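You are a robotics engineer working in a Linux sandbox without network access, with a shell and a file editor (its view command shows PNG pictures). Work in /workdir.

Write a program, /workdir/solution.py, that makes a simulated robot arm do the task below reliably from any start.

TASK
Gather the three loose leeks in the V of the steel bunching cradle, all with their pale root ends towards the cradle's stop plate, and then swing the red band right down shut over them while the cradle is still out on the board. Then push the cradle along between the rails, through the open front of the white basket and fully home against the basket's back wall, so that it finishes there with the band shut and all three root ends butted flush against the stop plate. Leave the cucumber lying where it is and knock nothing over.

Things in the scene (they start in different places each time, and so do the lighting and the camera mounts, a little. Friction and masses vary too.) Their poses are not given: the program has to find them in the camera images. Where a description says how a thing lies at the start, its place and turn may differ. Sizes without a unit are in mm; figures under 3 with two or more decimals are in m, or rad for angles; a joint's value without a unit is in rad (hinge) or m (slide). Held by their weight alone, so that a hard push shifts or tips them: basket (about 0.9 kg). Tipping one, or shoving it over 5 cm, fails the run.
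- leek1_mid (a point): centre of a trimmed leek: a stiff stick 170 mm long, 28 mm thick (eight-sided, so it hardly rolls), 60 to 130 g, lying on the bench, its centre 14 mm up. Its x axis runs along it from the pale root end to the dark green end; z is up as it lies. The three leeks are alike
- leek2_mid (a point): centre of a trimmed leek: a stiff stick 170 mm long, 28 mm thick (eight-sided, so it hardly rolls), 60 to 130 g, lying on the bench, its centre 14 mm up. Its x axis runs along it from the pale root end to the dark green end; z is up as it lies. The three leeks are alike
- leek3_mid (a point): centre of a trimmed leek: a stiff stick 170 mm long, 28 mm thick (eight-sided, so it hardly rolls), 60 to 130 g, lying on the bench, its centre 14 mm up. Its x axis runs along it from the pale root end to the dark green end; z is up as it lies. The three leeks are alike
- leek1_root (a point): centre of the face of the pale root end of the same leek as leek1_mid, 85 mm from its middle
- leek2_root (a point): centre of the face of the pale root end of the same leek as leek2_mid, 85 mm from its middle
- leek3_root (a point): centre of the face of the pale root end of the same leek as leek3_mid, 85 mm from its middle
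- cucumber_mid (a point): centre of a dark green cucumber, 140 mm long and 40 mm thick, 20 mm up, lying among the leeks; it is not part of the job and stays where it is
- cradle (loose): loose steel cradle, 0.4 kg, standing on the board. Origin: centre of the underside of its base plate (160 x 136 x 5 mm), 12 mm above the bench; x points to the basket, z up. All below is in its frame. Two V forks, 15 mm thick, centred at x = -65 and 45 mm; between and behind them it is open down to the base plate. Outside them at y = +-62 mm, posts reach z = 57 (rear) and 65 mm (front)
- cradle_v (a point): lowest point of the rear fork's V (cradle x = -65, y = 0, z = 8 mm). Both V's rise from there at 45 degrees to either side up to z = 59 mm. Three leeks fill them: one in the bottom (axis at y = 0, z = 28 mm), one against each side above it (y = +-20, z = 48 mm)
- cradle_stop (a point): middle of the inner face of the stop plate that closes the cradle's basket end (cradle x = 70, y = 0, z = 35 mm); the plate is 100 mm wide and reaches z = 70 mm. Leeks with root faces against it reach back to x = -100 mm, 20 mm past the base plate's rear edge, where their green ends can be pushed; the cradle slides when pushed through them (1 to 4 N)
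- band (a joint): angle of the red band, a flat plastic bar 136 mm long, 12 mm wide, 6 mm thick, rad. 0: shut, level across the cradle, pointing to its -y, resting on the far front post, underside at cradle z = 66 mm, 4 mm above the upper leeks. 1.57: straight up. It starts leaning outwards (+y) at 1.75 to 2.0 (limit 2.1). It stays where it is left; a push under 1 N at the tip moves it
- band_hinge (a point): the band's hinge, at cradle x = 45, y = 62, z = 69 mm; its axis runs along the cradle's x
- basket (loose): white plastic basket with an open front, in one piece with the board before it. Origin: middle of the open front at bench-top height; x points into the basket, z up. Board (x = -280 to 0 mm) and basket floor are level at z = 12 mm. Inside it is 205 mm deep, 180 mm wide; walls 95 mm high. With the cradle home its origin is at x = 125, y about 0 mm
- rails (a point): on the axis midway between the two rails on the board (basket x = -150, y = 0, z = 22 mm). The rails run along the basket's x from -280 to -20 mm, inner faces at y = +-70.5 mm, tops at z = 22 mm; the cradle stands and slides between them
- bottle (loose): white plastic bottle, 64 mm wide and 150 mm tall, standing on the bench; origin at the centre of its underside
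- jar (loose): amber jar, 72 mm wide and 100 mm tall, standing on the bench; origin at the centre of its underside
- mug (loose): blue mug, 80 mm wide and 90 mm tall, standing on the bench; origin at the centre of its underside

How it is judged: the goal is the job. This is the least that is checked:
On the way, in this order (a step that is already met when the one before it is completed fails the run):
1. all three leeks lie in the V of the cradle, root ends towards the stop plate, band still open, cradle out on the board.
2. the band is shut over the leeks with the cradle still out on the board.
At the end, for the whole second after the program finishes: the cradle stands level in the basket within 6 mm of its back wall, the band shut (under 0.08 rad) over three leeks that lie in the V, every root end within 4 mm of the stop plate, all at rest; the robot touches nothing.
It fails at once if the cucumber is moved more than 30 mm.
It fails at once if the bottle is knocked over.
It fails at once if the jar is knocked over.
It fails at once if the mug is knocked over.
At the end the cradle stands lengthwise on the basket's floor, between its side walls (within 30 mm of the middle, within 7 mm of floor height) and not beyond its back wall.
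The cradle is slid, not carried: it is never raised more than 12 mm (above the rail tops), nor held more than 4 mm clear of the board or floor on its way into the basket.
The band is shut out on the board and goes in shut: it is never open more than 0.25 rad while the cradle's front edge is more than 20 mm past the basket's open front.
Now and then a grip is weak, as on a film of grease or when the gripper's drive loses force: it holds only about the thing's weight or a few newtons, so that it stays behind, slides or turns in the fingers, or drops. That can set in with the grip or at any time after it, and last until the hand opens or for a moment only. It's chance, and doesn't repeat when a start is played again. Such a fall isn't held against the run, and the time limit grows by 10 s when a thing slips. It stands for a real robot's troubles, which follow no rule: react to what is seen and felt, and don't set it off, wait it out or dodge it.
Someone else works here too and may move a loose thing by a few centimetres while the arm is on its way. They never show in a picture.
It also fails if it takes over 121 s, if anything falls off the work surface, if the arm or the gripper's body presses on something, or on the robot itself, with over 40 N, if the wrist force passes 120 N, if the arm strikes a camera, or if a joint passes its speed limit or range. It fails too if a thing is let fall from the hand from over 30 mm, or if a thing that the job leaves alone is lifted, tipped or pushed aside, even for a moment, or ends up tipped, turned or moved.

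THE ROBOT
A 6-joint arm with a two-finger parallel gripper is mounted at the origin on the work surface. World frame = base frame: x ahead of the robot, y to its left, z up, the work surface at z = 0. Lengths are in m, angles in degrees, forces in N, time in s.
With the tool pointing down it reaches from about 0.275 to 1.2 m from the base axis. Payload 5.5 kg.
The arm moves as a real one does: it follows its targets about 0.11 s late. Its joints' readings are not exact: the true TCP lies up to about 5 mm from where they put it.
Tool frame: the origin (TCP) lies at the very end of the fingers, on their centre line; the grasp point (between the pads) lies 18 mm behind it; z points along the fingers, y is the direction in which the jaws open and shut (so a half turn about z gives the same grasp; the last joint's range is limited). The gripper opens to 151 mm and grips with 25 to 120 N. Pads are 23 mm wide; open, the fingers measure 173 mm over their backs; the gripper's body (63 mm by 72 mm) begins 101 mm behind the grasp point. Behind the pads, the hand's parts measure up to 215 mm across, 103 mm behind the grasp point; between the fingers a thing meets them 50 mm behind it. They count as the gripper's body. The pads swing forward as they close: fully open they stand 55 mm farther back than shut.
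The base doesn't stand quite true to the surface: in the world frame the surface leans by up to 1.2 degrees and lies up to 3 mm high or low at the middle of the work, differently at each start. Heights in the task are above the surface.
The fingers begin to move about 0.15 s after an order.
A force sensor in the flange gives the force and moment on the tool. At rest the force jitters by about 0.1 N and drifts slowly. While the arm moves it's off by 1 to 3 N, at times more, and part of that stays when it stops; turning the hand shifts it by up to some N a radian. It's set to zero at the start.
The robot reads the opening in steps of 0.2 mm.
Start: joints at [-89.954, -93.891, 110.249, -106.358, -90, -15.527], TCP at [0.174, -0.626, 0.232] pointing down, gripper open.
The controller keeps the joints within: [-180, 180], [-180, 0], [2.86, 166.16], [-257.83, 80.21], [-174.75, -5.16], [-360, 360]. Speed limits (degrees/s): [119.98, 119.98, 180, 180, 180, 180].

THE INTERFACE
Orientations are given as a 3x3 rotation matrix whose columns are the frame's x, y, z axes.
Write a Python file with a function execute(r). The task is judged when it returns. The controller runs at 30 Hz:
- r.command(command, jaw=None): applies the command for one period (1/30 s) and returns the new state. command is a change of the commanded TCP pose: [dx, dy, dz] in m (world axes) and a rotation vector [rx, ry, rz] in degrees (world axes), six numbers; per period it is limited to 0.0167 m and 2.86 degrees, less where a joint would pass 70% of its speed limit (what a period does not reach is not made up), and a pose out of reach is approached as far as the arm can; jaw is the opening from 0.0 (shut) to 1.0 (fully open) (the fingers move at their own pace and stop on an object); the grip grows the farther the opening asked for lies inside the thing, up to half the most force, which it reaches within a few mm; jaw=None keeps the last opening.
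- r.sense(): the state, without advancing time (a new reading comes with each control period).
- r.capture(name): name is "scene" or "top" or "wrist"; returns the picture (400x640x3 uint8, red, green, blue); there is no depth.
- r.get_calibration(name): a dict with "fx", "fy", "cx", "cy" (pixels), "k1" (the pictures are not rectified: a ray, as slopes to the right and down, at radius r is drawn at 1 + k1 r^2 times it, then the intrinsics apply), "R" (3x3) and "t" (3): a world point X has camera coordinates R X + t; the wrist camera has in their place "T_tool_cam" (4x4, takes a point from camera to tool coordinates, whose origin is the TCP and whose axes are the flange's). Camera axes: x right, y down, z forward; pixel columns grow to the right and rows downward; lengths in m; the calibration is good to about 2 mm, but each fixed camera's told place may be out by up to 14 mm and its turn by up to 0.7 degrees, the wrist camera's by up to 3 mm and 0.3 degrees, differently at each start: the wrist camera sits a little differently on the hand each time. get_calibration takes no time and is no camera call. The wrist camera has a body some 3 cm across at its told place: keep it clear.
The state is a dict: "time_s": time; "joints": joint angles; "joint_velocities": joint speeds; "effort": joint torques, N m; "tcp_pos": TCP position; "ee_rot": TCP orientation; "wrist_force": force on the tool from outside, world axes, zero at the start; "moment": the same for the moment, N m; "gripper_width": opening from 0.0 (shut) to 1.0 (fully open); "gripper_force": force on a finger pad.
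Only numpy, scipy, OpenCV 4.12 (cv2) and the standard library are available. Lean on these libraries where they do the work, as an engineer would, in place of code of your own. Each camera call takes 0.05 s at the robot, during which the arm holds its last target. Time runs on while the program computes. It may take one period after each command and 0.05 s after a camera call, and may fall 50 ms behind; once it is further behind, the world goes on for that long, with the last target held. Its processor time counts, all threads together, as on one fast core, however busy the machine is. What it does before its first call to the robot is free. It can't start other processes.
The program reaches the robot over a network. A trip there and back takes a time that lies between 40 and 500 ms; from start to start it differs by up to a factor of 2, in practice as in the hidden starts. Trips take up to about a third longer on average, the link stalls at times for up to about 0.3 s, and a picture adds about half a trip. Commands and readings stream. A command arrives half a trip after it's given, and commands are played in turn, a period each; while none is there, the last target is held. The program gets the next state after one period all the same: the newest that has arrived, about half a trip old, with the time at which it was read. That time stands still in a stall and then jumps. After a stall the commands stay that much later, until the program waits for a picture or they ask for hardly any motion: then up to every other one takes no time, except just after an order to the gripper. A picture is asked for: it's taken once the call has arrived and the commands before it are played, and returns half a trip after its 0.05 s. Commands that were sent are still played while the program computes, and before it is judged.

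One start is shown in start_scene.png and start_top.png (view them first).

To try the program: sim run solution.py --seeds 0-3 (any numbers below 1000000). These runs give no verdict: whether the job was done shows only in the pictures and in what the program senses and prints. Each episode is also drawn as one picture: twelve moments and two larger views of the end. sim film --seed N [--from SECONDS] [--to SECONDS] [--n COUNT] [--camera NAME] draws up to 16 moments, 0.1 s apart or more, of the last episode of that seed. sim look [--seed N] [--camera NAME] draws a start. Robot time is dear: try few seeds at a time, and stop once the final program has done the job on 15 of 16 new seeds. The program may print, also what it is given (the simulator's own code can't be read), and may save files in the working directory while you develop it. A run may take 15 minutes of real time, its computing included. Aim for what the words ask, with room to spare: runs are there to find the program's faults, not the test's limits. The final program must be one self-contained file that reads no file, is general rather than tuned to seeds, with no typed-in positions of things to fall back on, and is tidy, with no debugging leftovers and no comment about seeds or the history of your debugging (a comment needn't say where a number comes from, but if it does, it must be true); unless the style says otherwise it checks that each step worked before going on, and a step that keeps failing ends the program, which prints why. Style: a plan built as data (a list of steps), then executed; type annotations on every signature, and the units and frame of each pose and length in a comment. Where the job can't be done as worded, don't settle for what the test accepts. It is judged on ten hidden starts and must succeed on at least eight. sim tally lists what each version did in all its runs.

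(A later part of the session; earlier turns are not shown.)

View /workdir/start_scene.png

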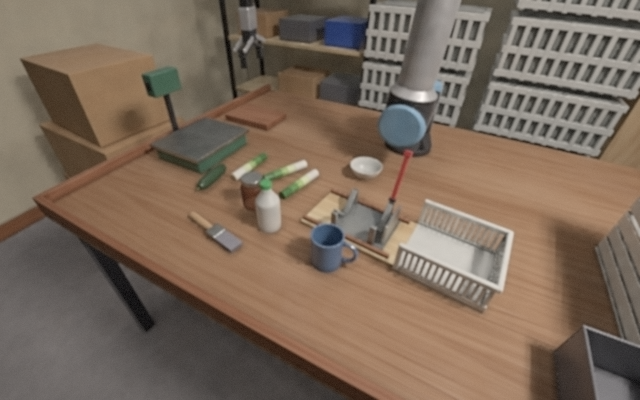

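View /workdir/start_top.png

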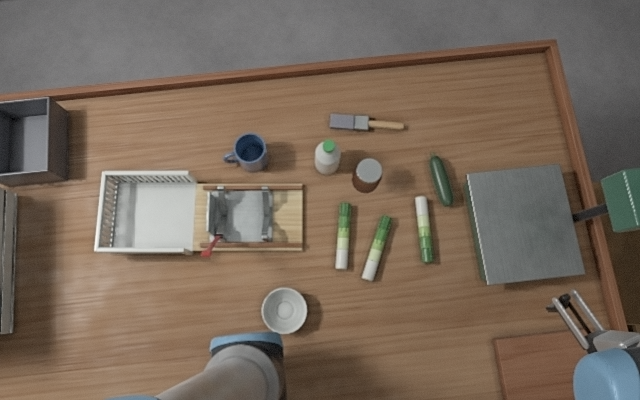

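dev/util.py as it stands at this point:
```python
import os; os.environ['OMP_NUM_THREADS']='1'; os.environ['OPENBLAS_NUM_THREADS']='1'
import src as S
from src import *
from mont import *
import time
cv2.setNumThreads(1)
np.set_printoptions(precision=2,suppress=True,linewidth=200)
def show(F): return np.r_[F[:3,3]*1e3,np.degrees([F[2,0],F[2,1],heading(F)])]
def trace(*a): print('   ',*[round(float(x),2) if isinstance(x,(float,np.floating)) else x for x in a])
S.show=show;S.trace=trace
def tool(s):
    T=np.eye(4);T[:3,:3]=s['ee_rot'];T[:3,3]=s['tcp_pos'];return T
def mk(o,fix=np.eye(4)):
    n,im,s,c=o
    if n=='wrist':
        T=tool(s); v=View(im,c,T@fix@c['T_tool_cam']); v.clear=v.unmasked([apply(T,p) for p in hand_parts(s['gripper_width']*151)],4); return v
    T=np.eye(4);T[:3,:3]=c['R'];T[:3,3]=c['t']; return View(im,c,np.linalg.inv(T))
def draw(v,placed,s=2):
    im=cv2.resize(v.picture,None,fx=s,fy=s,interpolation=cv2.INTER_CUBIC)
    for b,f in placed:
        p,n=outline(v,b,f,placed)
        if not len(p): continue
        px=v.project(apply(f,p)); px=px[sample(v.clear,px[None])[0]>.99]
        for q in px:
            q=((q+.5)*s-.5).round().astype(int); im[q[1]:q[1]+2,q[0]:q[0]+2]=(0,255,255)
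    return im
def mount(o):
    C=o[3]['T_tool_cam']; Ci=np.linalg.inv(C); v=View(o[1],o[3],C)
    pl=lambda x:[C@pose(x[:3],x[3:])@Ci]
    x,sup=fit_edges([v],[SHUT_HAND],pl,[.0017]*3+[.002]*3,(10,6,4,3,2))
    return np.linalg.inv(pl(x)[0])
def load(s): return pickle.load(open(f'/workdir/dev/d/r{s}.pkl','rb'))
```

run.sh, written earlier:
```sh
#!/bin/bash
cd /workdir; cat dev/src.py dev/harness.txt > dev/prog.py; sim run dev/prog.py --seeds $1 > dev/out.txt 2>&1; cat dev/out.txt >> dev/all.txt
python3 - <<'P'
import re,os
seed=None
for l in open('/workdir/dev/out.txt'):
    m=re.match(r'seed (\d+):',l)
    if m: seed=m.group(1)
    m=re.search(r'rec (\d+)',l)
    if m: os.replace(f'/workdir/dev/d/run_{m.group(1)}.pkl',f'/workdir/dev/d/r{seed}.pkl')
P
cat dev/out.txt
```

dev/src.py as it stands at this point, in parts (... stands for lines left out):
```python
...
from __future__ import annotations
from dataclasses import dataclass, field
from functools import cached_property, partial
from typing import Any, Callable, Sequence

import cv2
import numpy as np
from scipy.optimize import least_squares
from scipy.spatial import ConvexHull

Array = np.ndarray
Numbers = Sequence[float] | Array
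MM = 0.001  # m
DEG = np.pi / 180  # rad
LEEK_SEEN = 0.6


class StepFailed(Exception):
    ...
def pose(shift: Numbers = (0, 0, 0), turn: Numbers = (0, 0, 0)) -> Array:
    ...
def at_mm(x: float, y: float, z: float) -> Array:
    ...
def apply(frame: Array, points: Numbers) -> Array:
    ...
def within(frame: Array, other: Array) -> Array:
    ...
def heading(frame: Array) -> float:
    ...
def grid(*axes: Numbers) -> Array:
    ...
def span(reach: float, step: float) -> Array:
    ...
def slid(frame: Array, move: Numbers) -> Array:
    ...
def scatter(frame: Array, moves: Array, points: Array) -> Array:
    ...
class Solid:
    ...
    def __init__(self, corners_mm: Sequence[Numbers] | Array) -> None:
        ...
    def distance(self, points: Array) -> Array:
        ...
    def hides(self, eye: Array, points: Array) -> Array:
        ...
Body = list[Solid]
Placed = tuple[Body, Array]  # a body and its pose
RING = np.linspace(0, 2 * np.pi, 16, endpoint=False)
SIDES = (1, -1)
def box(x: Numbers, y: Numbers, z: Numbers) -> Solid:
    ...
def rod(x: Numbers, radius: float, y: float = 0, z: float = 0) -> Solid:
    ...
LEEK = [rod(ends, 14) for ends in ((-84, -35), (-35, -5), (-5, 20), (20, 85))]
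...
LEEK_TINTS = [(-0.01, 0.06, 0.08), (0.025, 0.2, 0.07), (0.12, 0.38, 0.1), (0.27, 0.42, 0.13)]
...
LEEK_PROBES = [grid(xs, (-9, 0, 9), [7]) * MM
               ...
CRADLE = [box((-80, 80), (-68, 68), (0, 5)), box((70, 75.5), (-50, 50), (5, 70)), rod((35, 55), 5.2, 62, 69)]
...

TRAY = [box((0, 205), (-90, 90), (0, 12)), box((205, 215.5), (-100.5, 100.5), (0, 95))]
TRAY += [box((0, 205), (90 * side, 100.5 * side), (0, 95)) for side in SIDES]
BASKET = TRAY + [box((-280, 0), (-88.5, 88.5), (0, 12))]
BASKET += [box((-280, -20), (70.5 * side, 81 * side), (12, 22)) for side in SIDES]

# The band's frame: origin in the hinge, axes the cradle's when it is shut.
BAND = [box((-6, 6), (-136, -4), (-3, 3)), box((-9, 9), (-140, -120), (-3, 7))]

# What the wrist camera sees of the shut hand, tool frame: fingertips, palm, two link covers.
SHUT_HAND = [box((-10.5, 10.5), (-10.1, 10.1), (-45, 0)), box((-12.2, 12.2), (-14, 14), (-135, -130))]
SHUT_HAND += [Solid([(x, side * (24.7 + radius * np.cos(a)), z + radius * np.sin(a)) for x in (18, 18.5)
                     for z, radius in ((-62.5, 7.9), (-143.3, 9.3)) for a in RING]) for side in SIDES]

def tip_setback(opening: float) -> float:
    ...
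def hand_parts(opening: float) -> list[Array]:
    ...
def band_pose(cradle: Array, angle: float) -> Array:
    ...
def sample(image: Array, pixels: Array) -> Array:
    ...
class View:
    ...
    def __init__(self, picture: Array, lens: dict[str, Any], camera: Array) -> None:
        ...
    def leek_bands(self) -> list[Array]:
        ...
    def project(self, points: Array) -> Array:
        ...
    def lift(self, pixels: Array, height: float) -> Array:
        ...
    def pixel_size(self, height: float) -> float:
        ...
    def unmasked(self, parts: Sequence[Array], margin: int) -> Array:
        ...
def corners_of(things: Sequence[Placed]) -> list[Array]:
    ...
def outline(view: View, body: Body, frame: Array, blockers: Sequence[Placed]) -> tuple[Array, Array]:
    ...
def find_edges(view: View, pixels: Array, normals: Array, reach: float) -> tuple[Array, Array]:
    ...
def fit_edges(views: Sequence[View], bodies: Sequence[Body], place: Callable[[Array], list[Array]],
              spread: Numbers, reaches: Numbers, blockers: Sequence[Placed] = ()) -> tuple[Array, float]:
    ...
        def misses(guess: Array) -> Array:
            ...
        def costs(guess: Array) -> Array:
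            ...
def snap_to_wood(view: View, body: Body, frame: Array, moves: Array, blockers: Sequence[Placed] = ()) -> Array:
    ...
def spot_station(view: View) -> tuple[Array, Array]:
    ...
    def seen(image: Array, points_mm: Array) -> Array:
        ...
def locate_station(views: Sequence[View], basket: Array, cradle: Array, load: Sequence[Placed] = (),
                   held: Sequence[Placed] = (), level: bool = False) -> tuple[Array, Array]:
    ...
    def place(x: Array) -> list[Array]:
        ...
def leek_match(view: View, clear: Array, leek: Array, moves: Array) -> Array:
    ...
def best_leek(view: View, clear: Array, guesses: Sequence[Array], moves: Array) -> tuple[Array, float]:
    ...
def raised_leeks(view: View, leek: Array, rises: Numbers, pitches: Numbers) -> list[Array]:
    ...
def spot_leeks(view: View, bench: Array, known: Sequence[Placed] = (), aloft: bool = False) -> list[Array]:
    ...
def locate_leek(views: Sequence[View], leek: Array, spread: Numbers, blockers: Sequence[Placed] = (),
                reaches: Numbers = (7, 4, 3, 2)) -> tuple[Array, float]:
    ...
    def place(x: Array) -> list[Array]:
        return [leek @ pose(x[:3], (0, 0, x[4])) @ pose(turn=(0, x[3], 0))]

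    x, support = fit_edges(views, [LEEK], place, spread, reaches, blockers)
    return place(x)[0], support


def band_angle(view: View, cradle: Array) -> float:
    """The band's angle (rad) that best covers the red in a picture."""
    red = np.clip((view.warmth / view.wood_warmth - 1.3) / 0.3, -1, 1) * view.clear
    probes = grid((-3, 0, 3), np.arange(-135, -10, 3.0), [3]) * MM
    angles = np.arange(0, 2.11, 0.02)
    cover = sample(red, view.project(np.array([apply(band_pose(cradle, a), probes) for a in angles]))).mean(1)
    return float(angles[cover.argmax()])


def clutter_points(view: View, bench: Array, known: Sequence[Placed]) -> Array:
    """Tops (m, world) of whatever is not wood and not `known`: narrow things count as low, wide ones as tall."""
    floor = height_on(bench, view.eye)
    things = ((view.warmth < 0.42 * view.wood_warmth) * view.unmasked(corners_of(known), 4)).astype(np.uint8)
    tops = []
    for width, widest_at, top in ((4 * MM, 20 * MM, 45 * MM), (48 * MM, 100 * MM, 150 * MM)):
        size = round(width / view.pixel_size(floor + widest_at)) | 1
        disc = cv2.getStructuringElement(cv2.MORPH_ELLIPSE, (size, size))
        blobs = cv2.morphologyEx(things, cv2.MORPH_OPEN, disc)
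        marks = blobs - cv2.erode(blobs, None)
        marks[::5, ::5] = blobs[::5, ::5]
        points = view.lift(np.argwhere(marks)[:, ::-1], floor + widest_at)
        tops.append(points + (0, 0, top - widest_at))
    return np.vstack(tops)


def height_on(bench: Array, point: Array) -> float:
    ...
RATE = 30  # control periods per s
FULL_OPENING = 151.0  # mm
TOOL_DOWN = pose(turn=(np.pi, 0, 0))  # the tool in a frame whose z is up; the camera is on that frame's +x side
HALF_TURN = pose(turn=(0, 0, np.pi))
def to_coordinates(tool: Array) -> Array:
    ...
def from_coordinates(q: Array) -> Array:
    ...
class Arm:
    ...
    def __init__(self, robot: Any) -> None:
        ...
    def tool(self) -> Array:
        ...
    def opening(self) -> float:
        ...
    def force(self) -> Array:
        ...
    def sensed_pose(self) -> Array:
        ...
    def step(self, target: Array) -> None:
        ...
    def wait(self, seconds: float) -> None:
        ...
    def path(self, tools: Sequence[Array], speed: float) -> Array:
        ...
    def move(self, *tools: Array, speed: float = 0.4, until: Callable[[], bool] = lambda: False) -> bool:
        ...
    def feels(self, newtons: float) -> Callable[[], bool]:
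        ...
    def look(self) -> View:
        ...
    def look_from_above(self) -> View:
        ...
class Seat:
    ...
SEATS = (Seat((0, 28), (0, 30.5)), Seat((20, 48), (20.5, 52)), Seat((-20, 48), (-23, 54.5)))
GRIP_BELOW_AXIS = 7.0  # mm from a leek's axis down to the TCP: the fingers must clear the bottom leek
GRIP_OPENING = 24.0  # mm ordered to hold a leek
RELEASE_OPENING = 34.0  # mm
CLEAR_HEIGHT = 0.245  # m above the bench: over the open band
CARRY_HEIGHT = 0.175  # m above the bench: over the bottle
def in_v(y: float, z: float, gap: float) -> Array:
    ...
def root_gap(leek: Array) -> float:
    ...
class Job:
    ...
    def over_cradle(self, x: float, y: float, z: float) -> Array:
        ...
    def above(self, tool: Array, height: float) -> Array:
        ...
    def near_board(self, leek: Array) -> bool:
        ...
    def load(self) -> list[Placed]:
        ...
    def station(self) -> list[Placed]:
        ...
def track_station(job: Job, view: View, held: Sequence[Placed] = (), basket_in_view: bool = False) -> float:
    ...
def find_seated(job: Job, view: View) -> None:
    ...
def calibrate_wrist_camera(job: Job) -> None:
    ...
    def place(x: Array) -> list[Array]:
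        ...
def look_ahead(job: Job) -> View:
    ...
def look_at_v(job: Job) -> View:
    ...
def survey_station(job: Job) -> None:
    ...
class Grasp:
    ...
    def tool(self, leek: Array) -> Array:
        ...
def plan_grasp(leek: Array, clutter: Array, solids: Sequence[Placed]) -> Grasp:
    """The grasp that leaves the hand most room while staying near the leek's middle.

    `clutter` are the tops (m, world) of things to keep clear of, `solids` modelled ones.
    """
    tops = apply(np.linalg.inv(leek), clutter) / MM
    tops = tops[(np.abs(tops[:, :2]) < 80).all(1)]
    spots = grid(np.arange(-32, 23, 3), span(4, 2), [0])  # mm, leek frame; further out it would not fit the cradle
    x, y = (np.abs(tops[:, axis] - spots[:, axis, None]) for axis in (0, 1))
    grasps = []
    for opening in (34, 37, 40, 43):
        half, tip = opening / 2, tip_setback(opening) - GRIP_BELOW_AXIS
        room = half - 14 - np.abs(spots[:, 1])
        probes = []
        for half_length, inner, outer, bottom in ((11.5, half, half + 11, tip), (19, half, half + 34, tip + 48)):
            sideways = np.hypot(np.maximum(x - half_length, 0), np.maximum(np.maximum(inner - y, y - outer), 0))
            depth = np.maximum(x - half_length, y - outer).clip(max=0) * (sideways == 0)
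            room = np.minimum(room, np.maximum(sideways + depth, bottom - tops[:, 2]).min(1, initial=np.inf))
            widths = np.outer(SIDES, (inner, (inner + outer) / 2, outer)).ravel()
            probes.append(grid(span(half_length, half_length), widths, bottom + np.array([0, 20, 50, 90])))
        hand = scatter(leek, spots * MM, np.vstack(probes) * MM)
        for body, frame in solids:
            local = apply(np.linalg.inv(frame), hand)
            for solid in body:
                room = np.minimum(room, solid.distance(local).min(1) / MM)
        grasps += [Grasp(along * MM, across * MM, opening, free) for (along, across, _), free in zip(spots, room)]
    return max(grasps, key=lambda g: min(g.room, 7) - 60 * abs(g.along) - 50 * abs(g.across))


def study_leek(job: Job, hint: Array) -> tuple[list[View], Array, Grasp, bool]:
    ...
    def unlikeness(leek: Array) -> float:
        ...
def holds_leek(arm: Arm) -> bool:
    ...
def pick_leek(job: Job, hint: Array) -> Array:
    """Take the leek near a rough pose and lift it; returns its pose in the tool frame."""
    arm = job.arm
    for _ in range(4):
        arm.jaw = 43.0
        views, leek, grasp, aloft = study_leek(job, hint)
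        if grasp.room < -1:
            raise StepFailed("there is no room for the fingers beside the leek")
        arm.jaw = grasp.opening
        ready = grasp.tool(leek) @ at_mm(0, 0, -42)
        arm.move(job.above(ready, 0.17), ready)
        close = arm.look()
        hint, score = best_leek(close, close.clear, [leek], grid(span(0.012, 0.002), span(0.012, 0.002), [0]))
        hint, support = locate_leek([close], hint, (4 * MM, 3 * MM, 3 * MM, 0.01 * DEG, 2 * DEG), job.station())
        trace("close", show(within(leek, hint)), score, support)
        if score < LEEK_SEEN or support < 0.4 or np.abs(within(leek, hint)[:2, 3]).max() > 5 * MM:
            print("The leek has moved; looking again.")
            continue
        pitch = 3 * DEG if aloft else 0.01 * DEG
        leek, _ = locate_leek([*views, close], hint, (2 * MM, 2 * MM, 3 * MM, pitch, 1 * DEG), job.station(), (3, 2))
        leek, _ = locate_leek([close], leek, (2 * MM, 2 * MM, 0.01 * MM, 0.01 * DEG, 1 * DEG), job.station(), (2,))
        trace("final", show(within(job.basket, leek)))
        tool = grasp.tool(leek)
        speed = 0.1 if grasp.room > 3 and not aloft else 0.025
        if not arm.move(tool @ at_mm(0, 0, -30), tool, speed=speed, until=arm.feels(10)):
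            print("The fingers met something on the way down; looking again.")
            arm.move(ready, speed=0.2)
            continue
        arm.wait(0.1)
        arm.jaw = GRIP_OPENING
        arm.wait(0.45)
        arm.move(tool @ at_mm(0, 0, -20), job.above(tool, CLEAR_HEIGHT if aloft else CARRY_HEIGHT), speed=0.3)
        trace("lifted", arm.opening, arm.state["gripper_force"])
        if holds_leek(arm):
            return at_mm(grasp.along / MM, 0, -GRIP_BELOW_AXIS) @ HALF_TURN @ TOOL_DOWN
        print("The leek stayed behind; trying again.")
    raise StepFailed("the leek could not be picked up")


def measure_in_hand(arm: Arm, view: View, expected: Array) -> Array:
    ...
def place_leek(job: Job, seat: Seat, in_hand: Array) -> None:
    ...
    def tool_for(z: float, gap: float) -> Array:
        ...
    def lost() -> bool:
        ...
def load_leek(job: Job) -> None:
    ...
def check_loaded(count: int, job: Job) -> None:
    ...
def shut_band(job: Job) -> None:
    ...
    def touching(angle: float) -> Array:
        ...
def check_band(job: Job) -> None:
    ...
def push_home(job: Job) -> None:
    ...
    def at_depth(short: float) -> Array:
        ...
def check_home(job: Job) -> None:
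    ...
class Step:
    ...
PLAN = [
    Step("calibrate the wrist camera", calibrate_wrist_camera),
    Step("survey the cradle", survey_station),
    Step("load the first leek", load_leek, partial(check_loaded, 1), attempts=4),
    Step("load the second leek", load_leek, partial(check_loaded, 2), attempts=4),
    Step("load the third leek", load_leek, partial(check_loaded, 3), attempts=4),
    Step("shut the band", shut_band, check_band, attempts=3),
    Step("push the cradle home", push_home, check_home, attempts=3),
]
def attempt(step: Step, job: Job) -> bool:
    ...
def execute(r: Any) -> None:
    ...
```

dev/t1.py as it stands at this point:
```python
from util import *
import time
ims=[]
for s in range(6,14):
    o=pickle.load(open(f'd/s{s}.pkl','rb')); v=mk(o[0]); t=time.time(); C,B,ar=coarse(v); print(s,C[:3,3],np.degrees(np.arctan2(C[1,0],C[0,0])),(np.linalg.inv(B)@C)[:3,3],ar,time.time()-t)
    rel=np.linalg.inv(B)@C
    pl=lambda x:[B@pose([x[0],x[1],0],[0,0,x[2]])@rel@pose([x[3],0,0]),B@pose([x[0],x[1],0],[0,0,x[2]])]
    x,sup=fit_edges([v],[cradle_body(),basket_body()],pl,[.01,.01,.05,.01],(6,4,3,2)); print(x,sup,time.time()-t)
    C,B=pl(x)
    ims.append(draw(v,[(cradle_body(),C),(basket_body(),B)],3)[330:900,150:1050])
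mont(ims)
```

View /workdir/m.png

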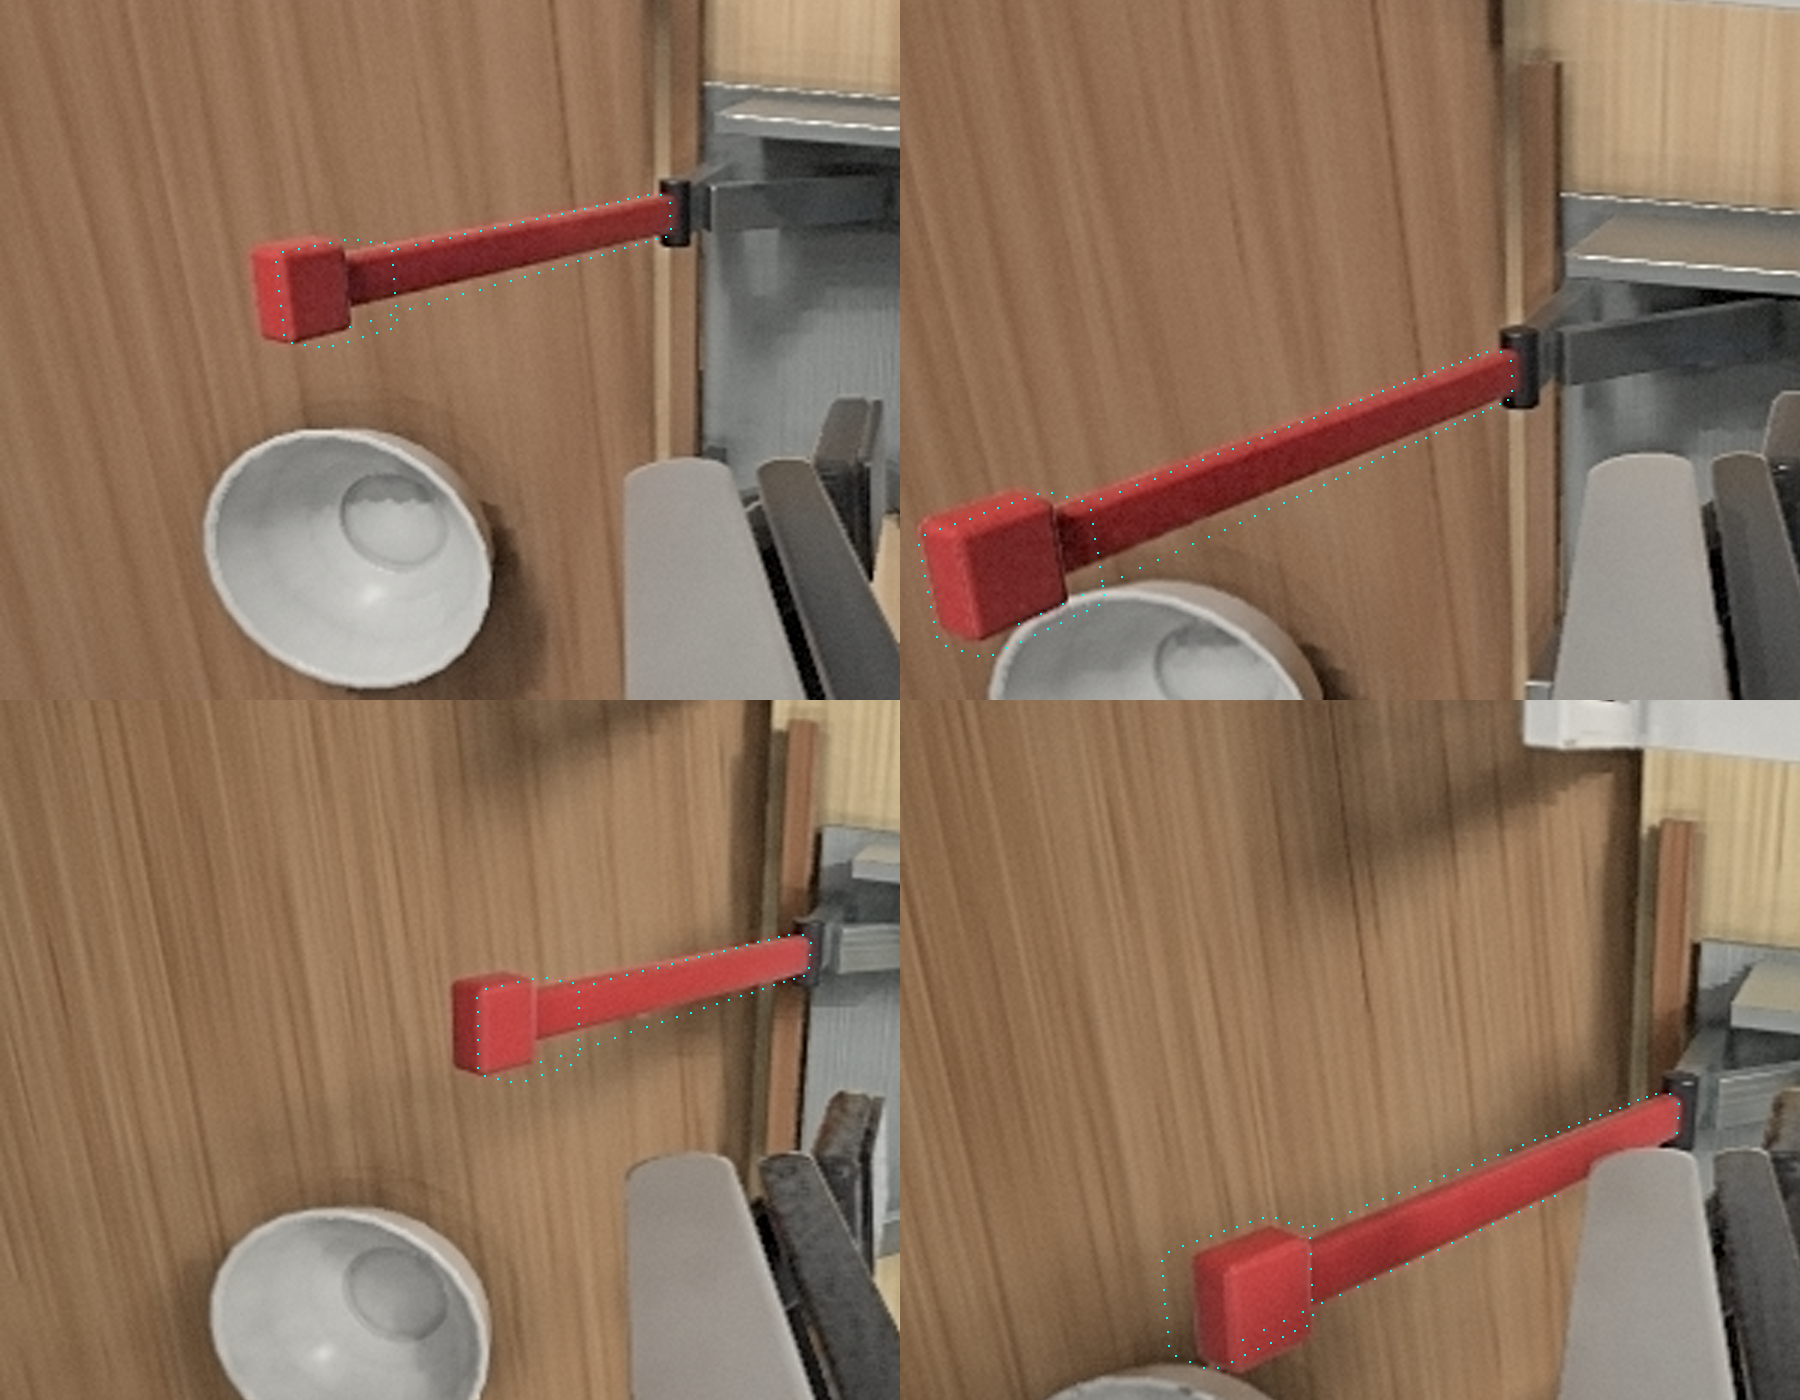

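```bash
cd /workdir/dev; python3 - <<'E'
s=open('src.py').read()
a=s.index("def band_angle"); b=s.index("def clutter_points")
s=s[:a]+'''def band_angle(view: View, cradle: Array) -> float:
    """The band's angle (rad): first the one that best covers the red in a picture, then fitted to its edges."""
    red = np.clip((view.warmth / view.wood_warmth - 1.4) / 0.3, -1, 1) * view.clear
    on_band = grid((-3, 0, 3), np.arange(-135, -10, 3.0), [0])
    past_tip = grid((-3, 0, 3), np.arange(-170, -146, 2.0), [0])
    angles = np.arange(0, 2.11, 0.02)
    probes = np.array([apply(band_pose(cradle, angle), np.vstack([on_band, past_tip]) * MM) for angle in angles])
    redness = sample(red, view.project(probes))
    cover = redness[:, :len(on_band)].sum(1) - redness[:, len(on_band):].clip(min=0).sum(1)
    rough = angles[cover.argmax()]
    x, _ = fit_edges([view], [BAND], lambda x: [band_pose(cradle, rough + x[0])], [0.1], (8, 5, 3))
    return float(rough + x[0])


'''+s[b:]
s=s.replace("""        for body, frame in solids:
            local = apply(np.linalg.inv(frame), hand)
            for solid in body:
                room = np.minimum(room, solid.distance(local).min(1) / MM)
""","""        for solid, inverse in near:
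            room = np.minimum(room, solid.distance(apply(inverse, hand)).min(1) / MM)
""")
s=s.replace("""    grasps = []
    for opening""","""    near = [(solid, np.linalg.inv(frame)) for body, frame in solids for solid in body
            if solid.distance(within(frame, leek)[:3, 3]) < 0.15]
    grasps = []
    for opening""")
s=s.replace("box((-9, 9), (-140, -120), (-3, 7))","box((-8, 8), (-138, -122), (-4, 4))")
s=s.replace("return at_mm(grasp.along / MM, 0, -GRIP_BELOW_AXIS) @ HALF_TURN @ TOOL_DOWN","return within(tool, leek @ pose((0, grasp.across, 0)))")
s=s.replace("from scipy.spatial import ConvexHull\n","from scipy.spatial import ConvexHull\n\ncv2.setNumThreads(1)\n")
open('src.py','w').write(s)
E
cat > t6.py <<'E'
from util import *
P=pickle.load(open('P.pkl','rb')); fx={k[0]:k[3] for k in pickle.load(open('keep.pkl','rb'))}
D=[]
for s in range(6,14):
    o=pickle.load(open(f'd/s{s}.pkl','rb')); B,C=P[s]
    vs=[mk(x,fx[s]) for x in o[3:]]; a=[band_angle(v,C) for v in vs]; print(s,np.array(a)); D.append([vs,C,np.mean(a)])
def body(q): return [box((-q[0],q[0]),(-130,-5),(-q[1],q[1])),box((-q[2],q[2]),(-q[3],-q[4]),(q[5],q[6]))]
def cost(q,sg):
    b=body(q);c=n=0
    for vs,C,a in D:
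        f=band_pose(C,a)
        for v in vs:
            p,nn=outline(v,b,f,[(b,f)]);px=v.project(apply(f,p));d,w=find_edges(v,px,nn,6);c+=(w*np.exp(-(d/sg)**2)).sum();n+=len(p)
    return c/n
q=np.array([6,3,8,138,122,-4,4.])
for it in range(4):
    for d in D: d[2]+=fit_edges(d[0],[body(q)],lambda x:[band_pose(d[1],d[2]+x[0])],[.1],(8,5,3))[0][0]
    for k in range(7):
        qs=[q+d*np.eye(7)[k] for d in np.arange(-4,5)*.5]; c=[cost(t,2.5) for t in qs]; q=qs[np.argmax(c)]
    print(q,max(c),np.array([d[2] for d in D]))
E
python3 t6.py
```

```text
6 [1.91 1.91]
7 [1.93 1.92]
8 [1.77 1.77]
9 [1.75 1.75]
10 [1.84 1.84]
11 [1.99 1.99]
12 [1.97 1.97]
13 [1.96 1.92]
[  5.    2.5   9.5 138.  122.5  -4.    4. ] 0.7768323871467684 [1.91 1.93 1.77 1.75 1.84 1.99 1.97 1.96]
[  5.    2.5   9.5 138.  123.   -4.    4. ] 0.8084719175559594 [1.91 1.93 1.77 1.73 1.84 2.   1.96 1.93]
[  5.    2.5   9.5 138.  123.   -4.    4. ] 0.8085201643224599 [1.91 1.92 1.77 1.73 1.84 2.   1.96 1.93]
[  5.    2.5   9.5 138.  123.   -4.    4. ] 0.8076255844343132 [1.91 1.92 1.77 1.73 1.84 2.   1.96 1.93]
```

```bash
cd /workdir/dev; sed -i 's/BAND = \[.*/BAND = [box((-5, 5), (-130, -5), (-2.5, 2.5)), box((-9.5, 9.5), (-138, -123), (-4, 4))]/' src.py; ./run.sh 0-1
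```

```text
seed 0: ran (103.27 s, 3.17 s of it while the program computed)
  peaks (forces smoothed over 0.04 s; joint_speed as a share of its limit): {'wrist_N': 11.35, 'joint_speed': 0.57}
  printed:
        1.8 mount [ 1.15  1.08 -0.88] [-0.04 -0.01 -0.04] 0.56 3
      1.8 s  done: calibrate the wrist camera
        6.6 survey [493.54  51.76  16.98   0.3    0.14  81.8 ] [-118.78    1.52   12.      0.      0.      0.4 ] 1.89
      6.5 s  done: survey the cradle
        9.1 study [-348.31  -26.53   16.35   -0.      0.    -76.54] 0.91 Grasp(along=np.float64(0.001), across=np.float64(0.0), opening=43, room=np.float64(7.5)) False
        10.6 close [-0.35  1.51 -0.63 -0.   -0.   -0.23] 0.9 0.88
        10.6 final [-346.97  -25.85   15.68   -0.     -0.    -76.84]
        12.6 lifted 25.23 42.82
    The leek stayed behind; trying again.
        14.1 study [-348.7   -17.73   15.86   -0.      0.    -76.33] 0.91 Grasp(along=np.float64(0.001), across=np.float64(0.0), opening=43, room=np.float64(7.5)) False
        15.8 close [-0.61  1.12  0.04 -0.    0.   -0.06] 0.89 0.9
        15.8 final [-347.77  -16.95   15.5    -0.     -0.    -76.47]
        17.7 lifted 25.23 42.97
    The leek stayed behind; trying again.
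        19.3 study [-347.78   -8.43   16.12   -0.      0.    -76.66] 0.9 Grasp(along=np.float64(0.001), across=np.float64(0.0), opening=43, room=np.float64(7.5)) False
        20.9 close [-0.36  1.34 -0.35 -0.    0.   -0.25] 0.9 0.87
        20.9 final [-346.6    -7.79   15.63   -0.     -0.    -76.94]
        22.9 lifted 25.23 42.86
    The leek stayed behind; trying again.
        24.5 study [-317.81    6.13   17.52    0.      0.    -77.38] 0.92 Grasp(along=np.float64(-0.017), across=np.float64(0.0), opening=43, room=np.float64(7.292042846262503)) False
        26.2 close [-0.54 -3.15 -1.46  0.    0.   -0.08] 0.85 0.85
        26.2 final [-320.91    5.67   15.26    0.      0.    -77.43]
        28.1 lifted 25.23 43.28
    The leek stayed behind; trying again.
    load the first leek: the leek could not be picked up
        31.3 stock 0 [array([-515.56,  -76.6 ,   14.  ,   -0.  ,   -0.  ,  -96.  ]), array([-305.97,   14.17,   14.  ,    0.  ,    0.  ,  -88.  ]), array([-612.33,  -65.51,   14.  ,   -0.  ,    0.  ,  112.  ])]
    load the first leek: 0 leeks lie in the V, not 1
        33.7 study [-313.17   23.16   16.74    0.      0.    -88.99] 0.89 Grasp(along=np.float64(0.001), across=np.float64(-0.002), opening=40, room=np.float64(3.950458245314703)) False
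        35.2 close [-0.51  1.73 -1.   -0.   -0.   -0.14] 0.87 0.88
        35.2 final [-311.45   23.72   15.85   -0.     -0.    -89.16]
        37.2 lifted 25.23 42.83
    The leek stayed behind; trying again.
        38.7 study [-329.21   22.27   17.58    0.     -0.    -90.09] 0.9 Grasp(along=np.float64(0.001), across=np.float64(0.0), opening=43, room=np.float64(7.5)) False
        40.3 close [-0.52 -0.77 -1.48 -0.    0.    0.25] 0.87 0.88
        40.3 final [-329.96   22.72   15.57   -0.     -0.    -89.86]
        42.3 lifted 25.23 42.99
    The leek stayed behind; trying again.
        43.7 study [-328.49   32.39   15.92   -0.      0.    -90.57] 0.9 Grasp(along=np.float64(0.001), across=np.float64(0.0), opening=43, room=np.float64(7.5)) False
        45.2 close [-0.53  1.28 -0.69 -0.   -0.   -0.13] 0.87 0.9
        45.3 final [-327.24   32.86   15.11   -0.     -0.    -90.77]
        47.2 lifted 25.23 43.42
    The leek stayed behind; trying again.
        48.8 study [-370.03   32.16   17.49   -0.      0.    -88.53] 0.9 Grasp(along=np.float64(0.001), across=np.float64(0.0), opening=43, room=np.float64(7.5)) False
        50.4 close [-0.56  2.48 -1.83 -0.   -0.    0.07] 0.86 0.84
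        50.4 final [-367.63   32.75   15.68   -0.     -0.    -88.56]
        52.4 lifted 25.23 42.73
    The leek stayed behind; trying again.
    load the first leek: the leek could not be picked up
        55.4 stock 0 [array([-515.74,  -76.  ,   14.  ,    0.  ,   -0.  ,  -96.  ]), array([-392.31,   25.87,   14.  ,    0.  ,   -0.  ,  -90.  ]), array([-612.47,  -64.73,   14.  ,   -0.  ,    0.  ,  112.  ])]
    load the first leek: 0 leeks lie in the V, not 1
        57.7 study [-401.45   34.33   16.08   -0.     -0.    -86.99] 0.91 Grasp(along=np.float64(0.001), across=np.float64(0.0), opening=43, room=np.float64(7.5)) False
        59.3 close [-0.25  1.72 -0.5  -0.    0.   -0.01] 0.87 0.86
        59.4 final [-399.76   34.67   15.55   -0.      0.    -87.03]
        61.3 lifted 25.23 42.64
    The leek stayed behind; trying again.
        62.8 study [-402.83   40.97   15.9    -0.      0.    -85.37] 0.92 Grasp(along=np.float64(0.001), across=np.float64(0.0), opening=43, room=np.float64(7.5)) False
        64.3 close [-0.37  1.73 -0.33 -0.    0.    0.05] 0.87 0.88
        64.3 final [-401.18   41.45   15.5    -0.     -0.    -85.39]
        66.3 lifted 25.23 42.71
    The leek stayed behind; trying again.
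        67.8 study [-402.32   49.55   15.52    0.     -0.    -84.64] 0.92 Grasp(along=np.float64(0.001), across=np.float64(0.0), opening=43, room=np.float64(7.5)) False
        69.3 close [-0.84  0.46 -0.   -0.   -0.   -0.07] 0.87 0.9
        69.3 final [-401.93   50.41   15.28   -0.      0.    -84.69]
        71.3 lifted 25.23 42.91
    The leek stayed behind; trying again.
        72.7 study [-399.45   56.92   15.87    0.     -0.    -84.87] 0.93 Grasp(along=np.float64(0.001), across=np.float64(0.0), opening=43, room=np.float64(7.5)) False
        74.3 close [-0.6   1.57 -0.5  -0.   -0.   -0.12] 0.88 0.85
        74.3 final [-398.02   57.6    15.19   -0.     -0.    -85.13]
        76.3 lifted 25.23 43.0
    The leek stayed behind; trying again.
    load the first leek: the leek could not be picked up
        79.5 stock 0 [array([-515.81,  -76.38,   14.  ,    0.  ,   -0.  ,  -96.  ]), array([-399.06,   48.1 ,   14.  ,    0.  ,   -0.  ,  -88.  ]), array([-612.57,  -65.23,   14.  ,   -0.  ,   -0.  ,  112.  ])]
    load the first leek: 0 leeks lie in the V, not 1
        81.8 study [-408.47   56.74   15.39   -0.     -0.    -85.55] 0.92 Grasp(along=np.float64(0.001), across=np.float64(0.0), opening=43, room=np.float64(7.5)) False
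        83.4 close [-0.36  1.79 -0.   -0.   -0.   -0.03] 0.89 0.89
        83.4 final [-406.77   57.22   15.32   -0.     -0.    -85.7 ]
        85.3 lifted 25.23 42.86
    The leek stayed behind; trying again.
        86.9 study [-405.33   65.32   15.85   -0.     -0.    -85.87] 0.92 Grasp(along=np.float64(0.001), across=np.float64(0.0), opening=43, room=np.float64(7.5)) False
        88.4 close [-0.36  1.54 -0.17 -0.   -0.   -0.15] 0.89 0.87
        88.4 final [-403.94   65.75   15.49   -0.     -0.    -86.2 ]
        90.3 lifted 25.23 42.72
    The leek stayed behind; trying again.
        91.7 study [-374.79   75.22   16.71    0.     -0.    -86.67] 0.89 Grasp(along=np.float64(0.001), across=np.float64(0.0), opening=43, room=np.float64(7.5)) False
        93.4 close [-0.41  7.09 -1.2  -0.   -0.    0.06] 0.87 0.86
    The leek has moved; looking again.
        95.1 study [-369.05   75.71   16.74   -0.     -0.    -86.68] 0.92 Grasp(along=np.float64(0.001), across=np.float64(0.0), opening=43, room=np.float64(7.5)) False
        96.7 close [-0.62  1.78 -0.77 -0.   -0.    0.2 ] 0.88 0.87
        96.8 final [-367.36   76.32   15.54   -0.     -0.    -86.55]
        98.7 lifted 25.23 42.85
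    The leek stayed behind; trying again.
    load the first leek: the leek could not be picked up
        101.7 stock 0 [array([-515.87,  -76.31,   14.  ,   -0.  ,    0.  ,  -96.  ]), array([-344.38,   69.43,   14.  ,   -0.  ,    0.  ,  -88.  ]), array([-612.62,  -65.15,   14.  ,    0.  ,    0.  ,  112.  ])]
    load the first leek: 0 leeks lie in the V, not 1
    Stopped: could not load the first leek in 4 attempts.
    rec 52653
seed 1: ran (111.77 s, 3.24 s of it while the program computed)
  peaks (forces smoothed over 0.04 s; joint_speed as a share of its limit): {'wrist_N': 10.44, 'joint_speed': 0.58}
  printed:
        2.0 mount [-1.6   0.52  1.1 ] [ 0.01 -0.02 -0.03] 0.61 3
      1.9 s  done: calibrate the wrist camera
        6.9 survey [518.64  64.16  14.32  -0.5    0.68  97.56] [-137.93    0.29   12.     -0.     -0.      0.12] 1.88
      6.9 s  done: survey the cradle
        9.1 study [-363.53   47.43   11.4     0.     -0.   -100.85] 0.92 Grasp(along=np.float64(0.001), across=np.float64(0.0), opening=43, room=np.float64(7.5)) False
        10.7 close [-0.93  1.2   2.05 -0.   -0.   -0.11] 0.88 0.92
        10.7 final [-362.18   48.27   14.     -0.     -0.   -100.99]
        12.7 lifted 27.66 7.25
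    load the first leek: the leek slipped out of the hand
        16.4 seat (0, 28) 0.89 0.86 7.72 [-0.01 28.87  0.38 28.87]
     16.3 s  done: load the first leek
        18.4 study [-459.21  -10.63   12.71   -0.     -0.   -116.38] 0.95 Grasp(along=np.float64(0.001), across=np.float64(0.0), opening=43, room=np.float64(7.5)) False
        20.0 close [-0.88  1.05  0.35 -0.   -0.   -0.1 ] 0.85 0.89
        20.0 final [-457.9   -10.3    13.01   -0.     -0.   -116.52]
        22.0 lifted 25.23 41.56
    The leek stayed behind; trying again.
        23.4 study [-460.8    14.93   12.64   -0.      0.   -115.55] 0.94 Grasp(along=np.float64(0.001), across=np.float64(0.0), opening=43, room=np.float64(7.5)) False
        25.1 close [-1.11 -0.23  0.57 -0.   -0.   -0.18] 0.87 0.89
        25.1 final [-460.63   15.73   12.17   -0.     -0.   -115.72]
        27.1 lifted 23.9 0.0
    The leek stayed behind; trying again.
        28.5 study [-462.07   15.85   12.77   -0.      0.   -115.71] 0.96 Grasp(along=np.float64(0.001), across=np.float64(0.0), opening=43, room=np.float64(7.5)) False
        30.1 close [-1.12  0.82  0.68 -0.   -0.   -0.02] 0.86 0.9
        30.1 final [-460.92   16.34   12.67   -0.      0.   -115.75]
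        32.0 lifted 25.23 41.96
    The leek stayed behind; trying again.
        33.4 study [-468.62   41.19   12.91   -0.      0.   -113.3 ] 0.96 Grasp(along=np.float64(0.001), across=np.float64(0.0), opening=43, room=np.float64(7.5)) False
        35.0 close [-1.19  0.99  0.28 -0.   -0.   -0.01] 0.84 0.87
        35.0 final [-467.45   41.71   12.37   -0.     -0.   -113.47]
        37.1 lifted 25.23 42.28
    The leek stayed behind; trying again.
    load the second leek: the leek could not be picked up
        39.1 seat (0, 28) 0.89 0.84 7.7 [ 0.3  29.1   0.22 29.08]
        39.6 stock 0 [array([-405.78,   41.71,   14.  ,   -0.  ,    0.  , -114.  ]), array([-626.2 ,  120.37,   14.  ,   -0.  ,    0.  ,   68.  ])]
    load the second leek: 1 leeks lie in the V, not 2
        41.6 study [-431.41   35.99   13.58   -0.      0.   -114.19] 0.93 Grasp(along=np.float64(0.001), across=np.float64(0.0), opening=43, room=np.float64(7.5)) False
        43.2 close [-1.13  1.07  0.16 -0.   -0.   -0.13] 0.85 0.89
        43.3 final [-429.99   36.56   13.59   -0.      0.   -114.32]
        45.2 lifted 25.23 41.5
    The leek stayed behind; trying again.
        46.7 study [-409.62   49.08   13.83   -0.     -0.   -116.43] 0.91 Grasp(along=np.float64(0.001), across=np.float64(0.0), opening=43, room=np.float64(7.5)) False
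        48.4 close [-1.21  1.1   0.42 -0.    0.   -0.06] 0.86 0.95
        48.5 final [-408.25   49.27   12.85   -0.      0.   -116.45]
        50.3 lifted 25.23 42.41
    The leek stayed behind; trying again.
        51.7 study [-392.13   62.43   14.51   -0.      0.   -117.18] 0.92 Grasp(along=np.float64(0.001), across=np.float64(0.0), opening=43, room=np.float64(7.5)) False
        53.3 close [-1.08  2.74 -0.14 -0.   -0.    0.14] 0.86 0.91
        53.3 final [-389.37   61.73   13.13   -0.      0.   -117.03]
        55.2 lifted 25.23 42.38
    The leek stayed behind; trying again.
        56.7 study [-350.82   64.75   13.37   -0.     -0.   -117.79] 0.92 Grasp(along=np.float64(0.001), across=np.float64(0.0), opening=43, room=np.float64(7.5)) False
        58.3 close [-1.    0.22  1.11 -0.    0.   -0.11] 0.86 0.88
        58.4 final [-350.32   65.18   13.22   -0.     -0.   -117.89]
        60.3 lifted 25.23 42.64
    The leek stayed behind; trying again.
    load the second leek: the leek could not be picked up
        62.3 seat (0, 28) 0.9 0.89 7.73 [-0.03 28.98  0.55 28.97]
        62.8 stock 0 [array([-626.61,  119.61,   14.  ,    0.  ,   -0.  ,   70.  ])]
    load the second leek: 1 leeks lie in the V, not 2
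        65.3 study [-655.37  115.45   10.28    0.      0.     68.68] 0.82 Grasp(along=np.float64(0.001), across=np.float64(0.0), opening=43, room=np.float64(7.5)) False
        66.9 close [-0.99 -0.96  1.4  -0.    0.   -0.05] 0.9 0.8
        66.9 final [-654.88  114.29   12.06   -0.      0.     68.75]
        68.7 lifted 25.23 41.32
    The leek stayed behind; trying again.
        70.1 study [-647.87  136.25   13.03    0.     -0.     68.33] 0.83 Grasp(along=np.float64(0.001), across=np.float64(0.0), opening=43, room=np.float64(7.5)) False
        71.7 close [-0.61 -1.79 -0.6  -0.   -0.    0.  ] 0.9 0.82
        71.7 final [-646.47  135.03   12.13   -0.      0.     68.37]
        73.6 lifted 25.23 41.44
    The leek stayed behind; trying again.
        75.0 study [-639.24  154.65   11.83    0.     -0.     68.23] 0.85 Grasp(along=np.float64(0.001), across=np.float64(0.0), opening=43, room=np.float64(7.5)) False
        76.5 close [-0.64 -1.2   0.36 -0.    0.    0.01] 0.89 0.79
        76.5 final [-638.41  153.66   12.29   -0.      0.     68.32]
        78.4 lifted 25.23 41.42
    The leek stayed behind; trying again.
        79.9 study [-630.23  176.99   10.85    0.     -0.     68.17] 0.85 Grasp(along=np.float64(0.001), across=np.float64(0.0), opening=43, room=np.float64(7.5)) False
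        81.5 close [-0.62 -1.57  1.3  -0.    0.   -0.12] 0.9 0.83
        81.5 final [-629.01  175.9    12.36   -0.      0.     68.09]
        83.4 lifted 25.23 41.51
    The leek stayed behind; trying again.
    load the second leek: the leek could not be picked up
        86.1 seat (0, 28) 0.9 0.84 7.77 [ 0.21 28.96  0.14 28.95]
        86.5 stock 0 [array([-604.8 ,  198.22,   14.  ,    0.  ,    0.  ,   72.  ])]
    load the second leek: 1 leeks lie in the V, not 2
        89.0 study [-634.22  194.36   10.75    0.      0.     70.65] 0.81 Grasp(along=np.float64(0.001), across=np.float64(0.0), opening=43, room=np.float64(7.5)) False
        90.6 close [-1.19 -1.1   1.37 -0.   -0.    0.06] 0.9 0.81
        90.6 final [-633.56  192.98   12.97   -0.     -0.     70.74]
        92.5 lifted 25.23 40.98
    The leek stayed behind; trying again.
        93.8 study [-626.18  213.14   11.76    0.      0.     70.87] 0.88 Grasp(along=np.float64(0.001), across=np.float64(0.0), opening=43, room=np.float64(7.5)) False
        95.4 close [-1.13 -0.7   0.78 -0.    0.    0.  ] 0.89 0.78
        95.4 final [-625.88  211.85   12.67   -0.     -0.     70.88]
        97.3 lifted 25.23 41.4
    The leek stayed behind; trying again.
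        98.8 study [-620.55  229.47   11.6     0.      0.     71.43] 0.83 Grasp(along=np.float64(0.001), across=np.float64(0.0), opening=43, room=np.float64(7.5)) False
        100.3 close [-0.77 -0.68  1.16 -0.   -0.   -0.07] 0.89 0.82
        100.3 final [-620.18  228.51   13.13   -0.      0.     71.41]
        102.2 lifted 25.23 41.1
    The leek stayed behind; trying again.
        103.7 study [-613.69  246.7    10.98    0.      0.     71.49] 0.81 Grasp(along=np.float64(0.001), across=np.float64(0.0), opening=43, room=np.float64(7.5)) False
        105.2 close [-1.23 -0.49  1.32 -0.   -0.    0.15] 0.89 0.77
        105.2 final [-613.6   245.48   12.47   -0.      0.     71.67]
        107.1 lifted 25.23 41.84
    The leek stayed behind; trying again.
    load the second leek: the leek could not be picked up
        109.8 seat (0, 28) 0.9 0.87 7.85 [-0.08 28.96  0.44 28.96]
        110.2 stock 0 [array([-592.26,  261.54,   14.  ,   -0.  ,    0.  ,   76.  ])]
    load the second leek: 1 leeks lie in the V, not 2
    Stopped: could not load the second leek in 4 attempts.
    rec 22513
seed 0 drawn, picture: /workdir/pics/film_13_0.png
seed 1 drawn, picture: /workdir/pics/film_13_1.png
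2 run
```

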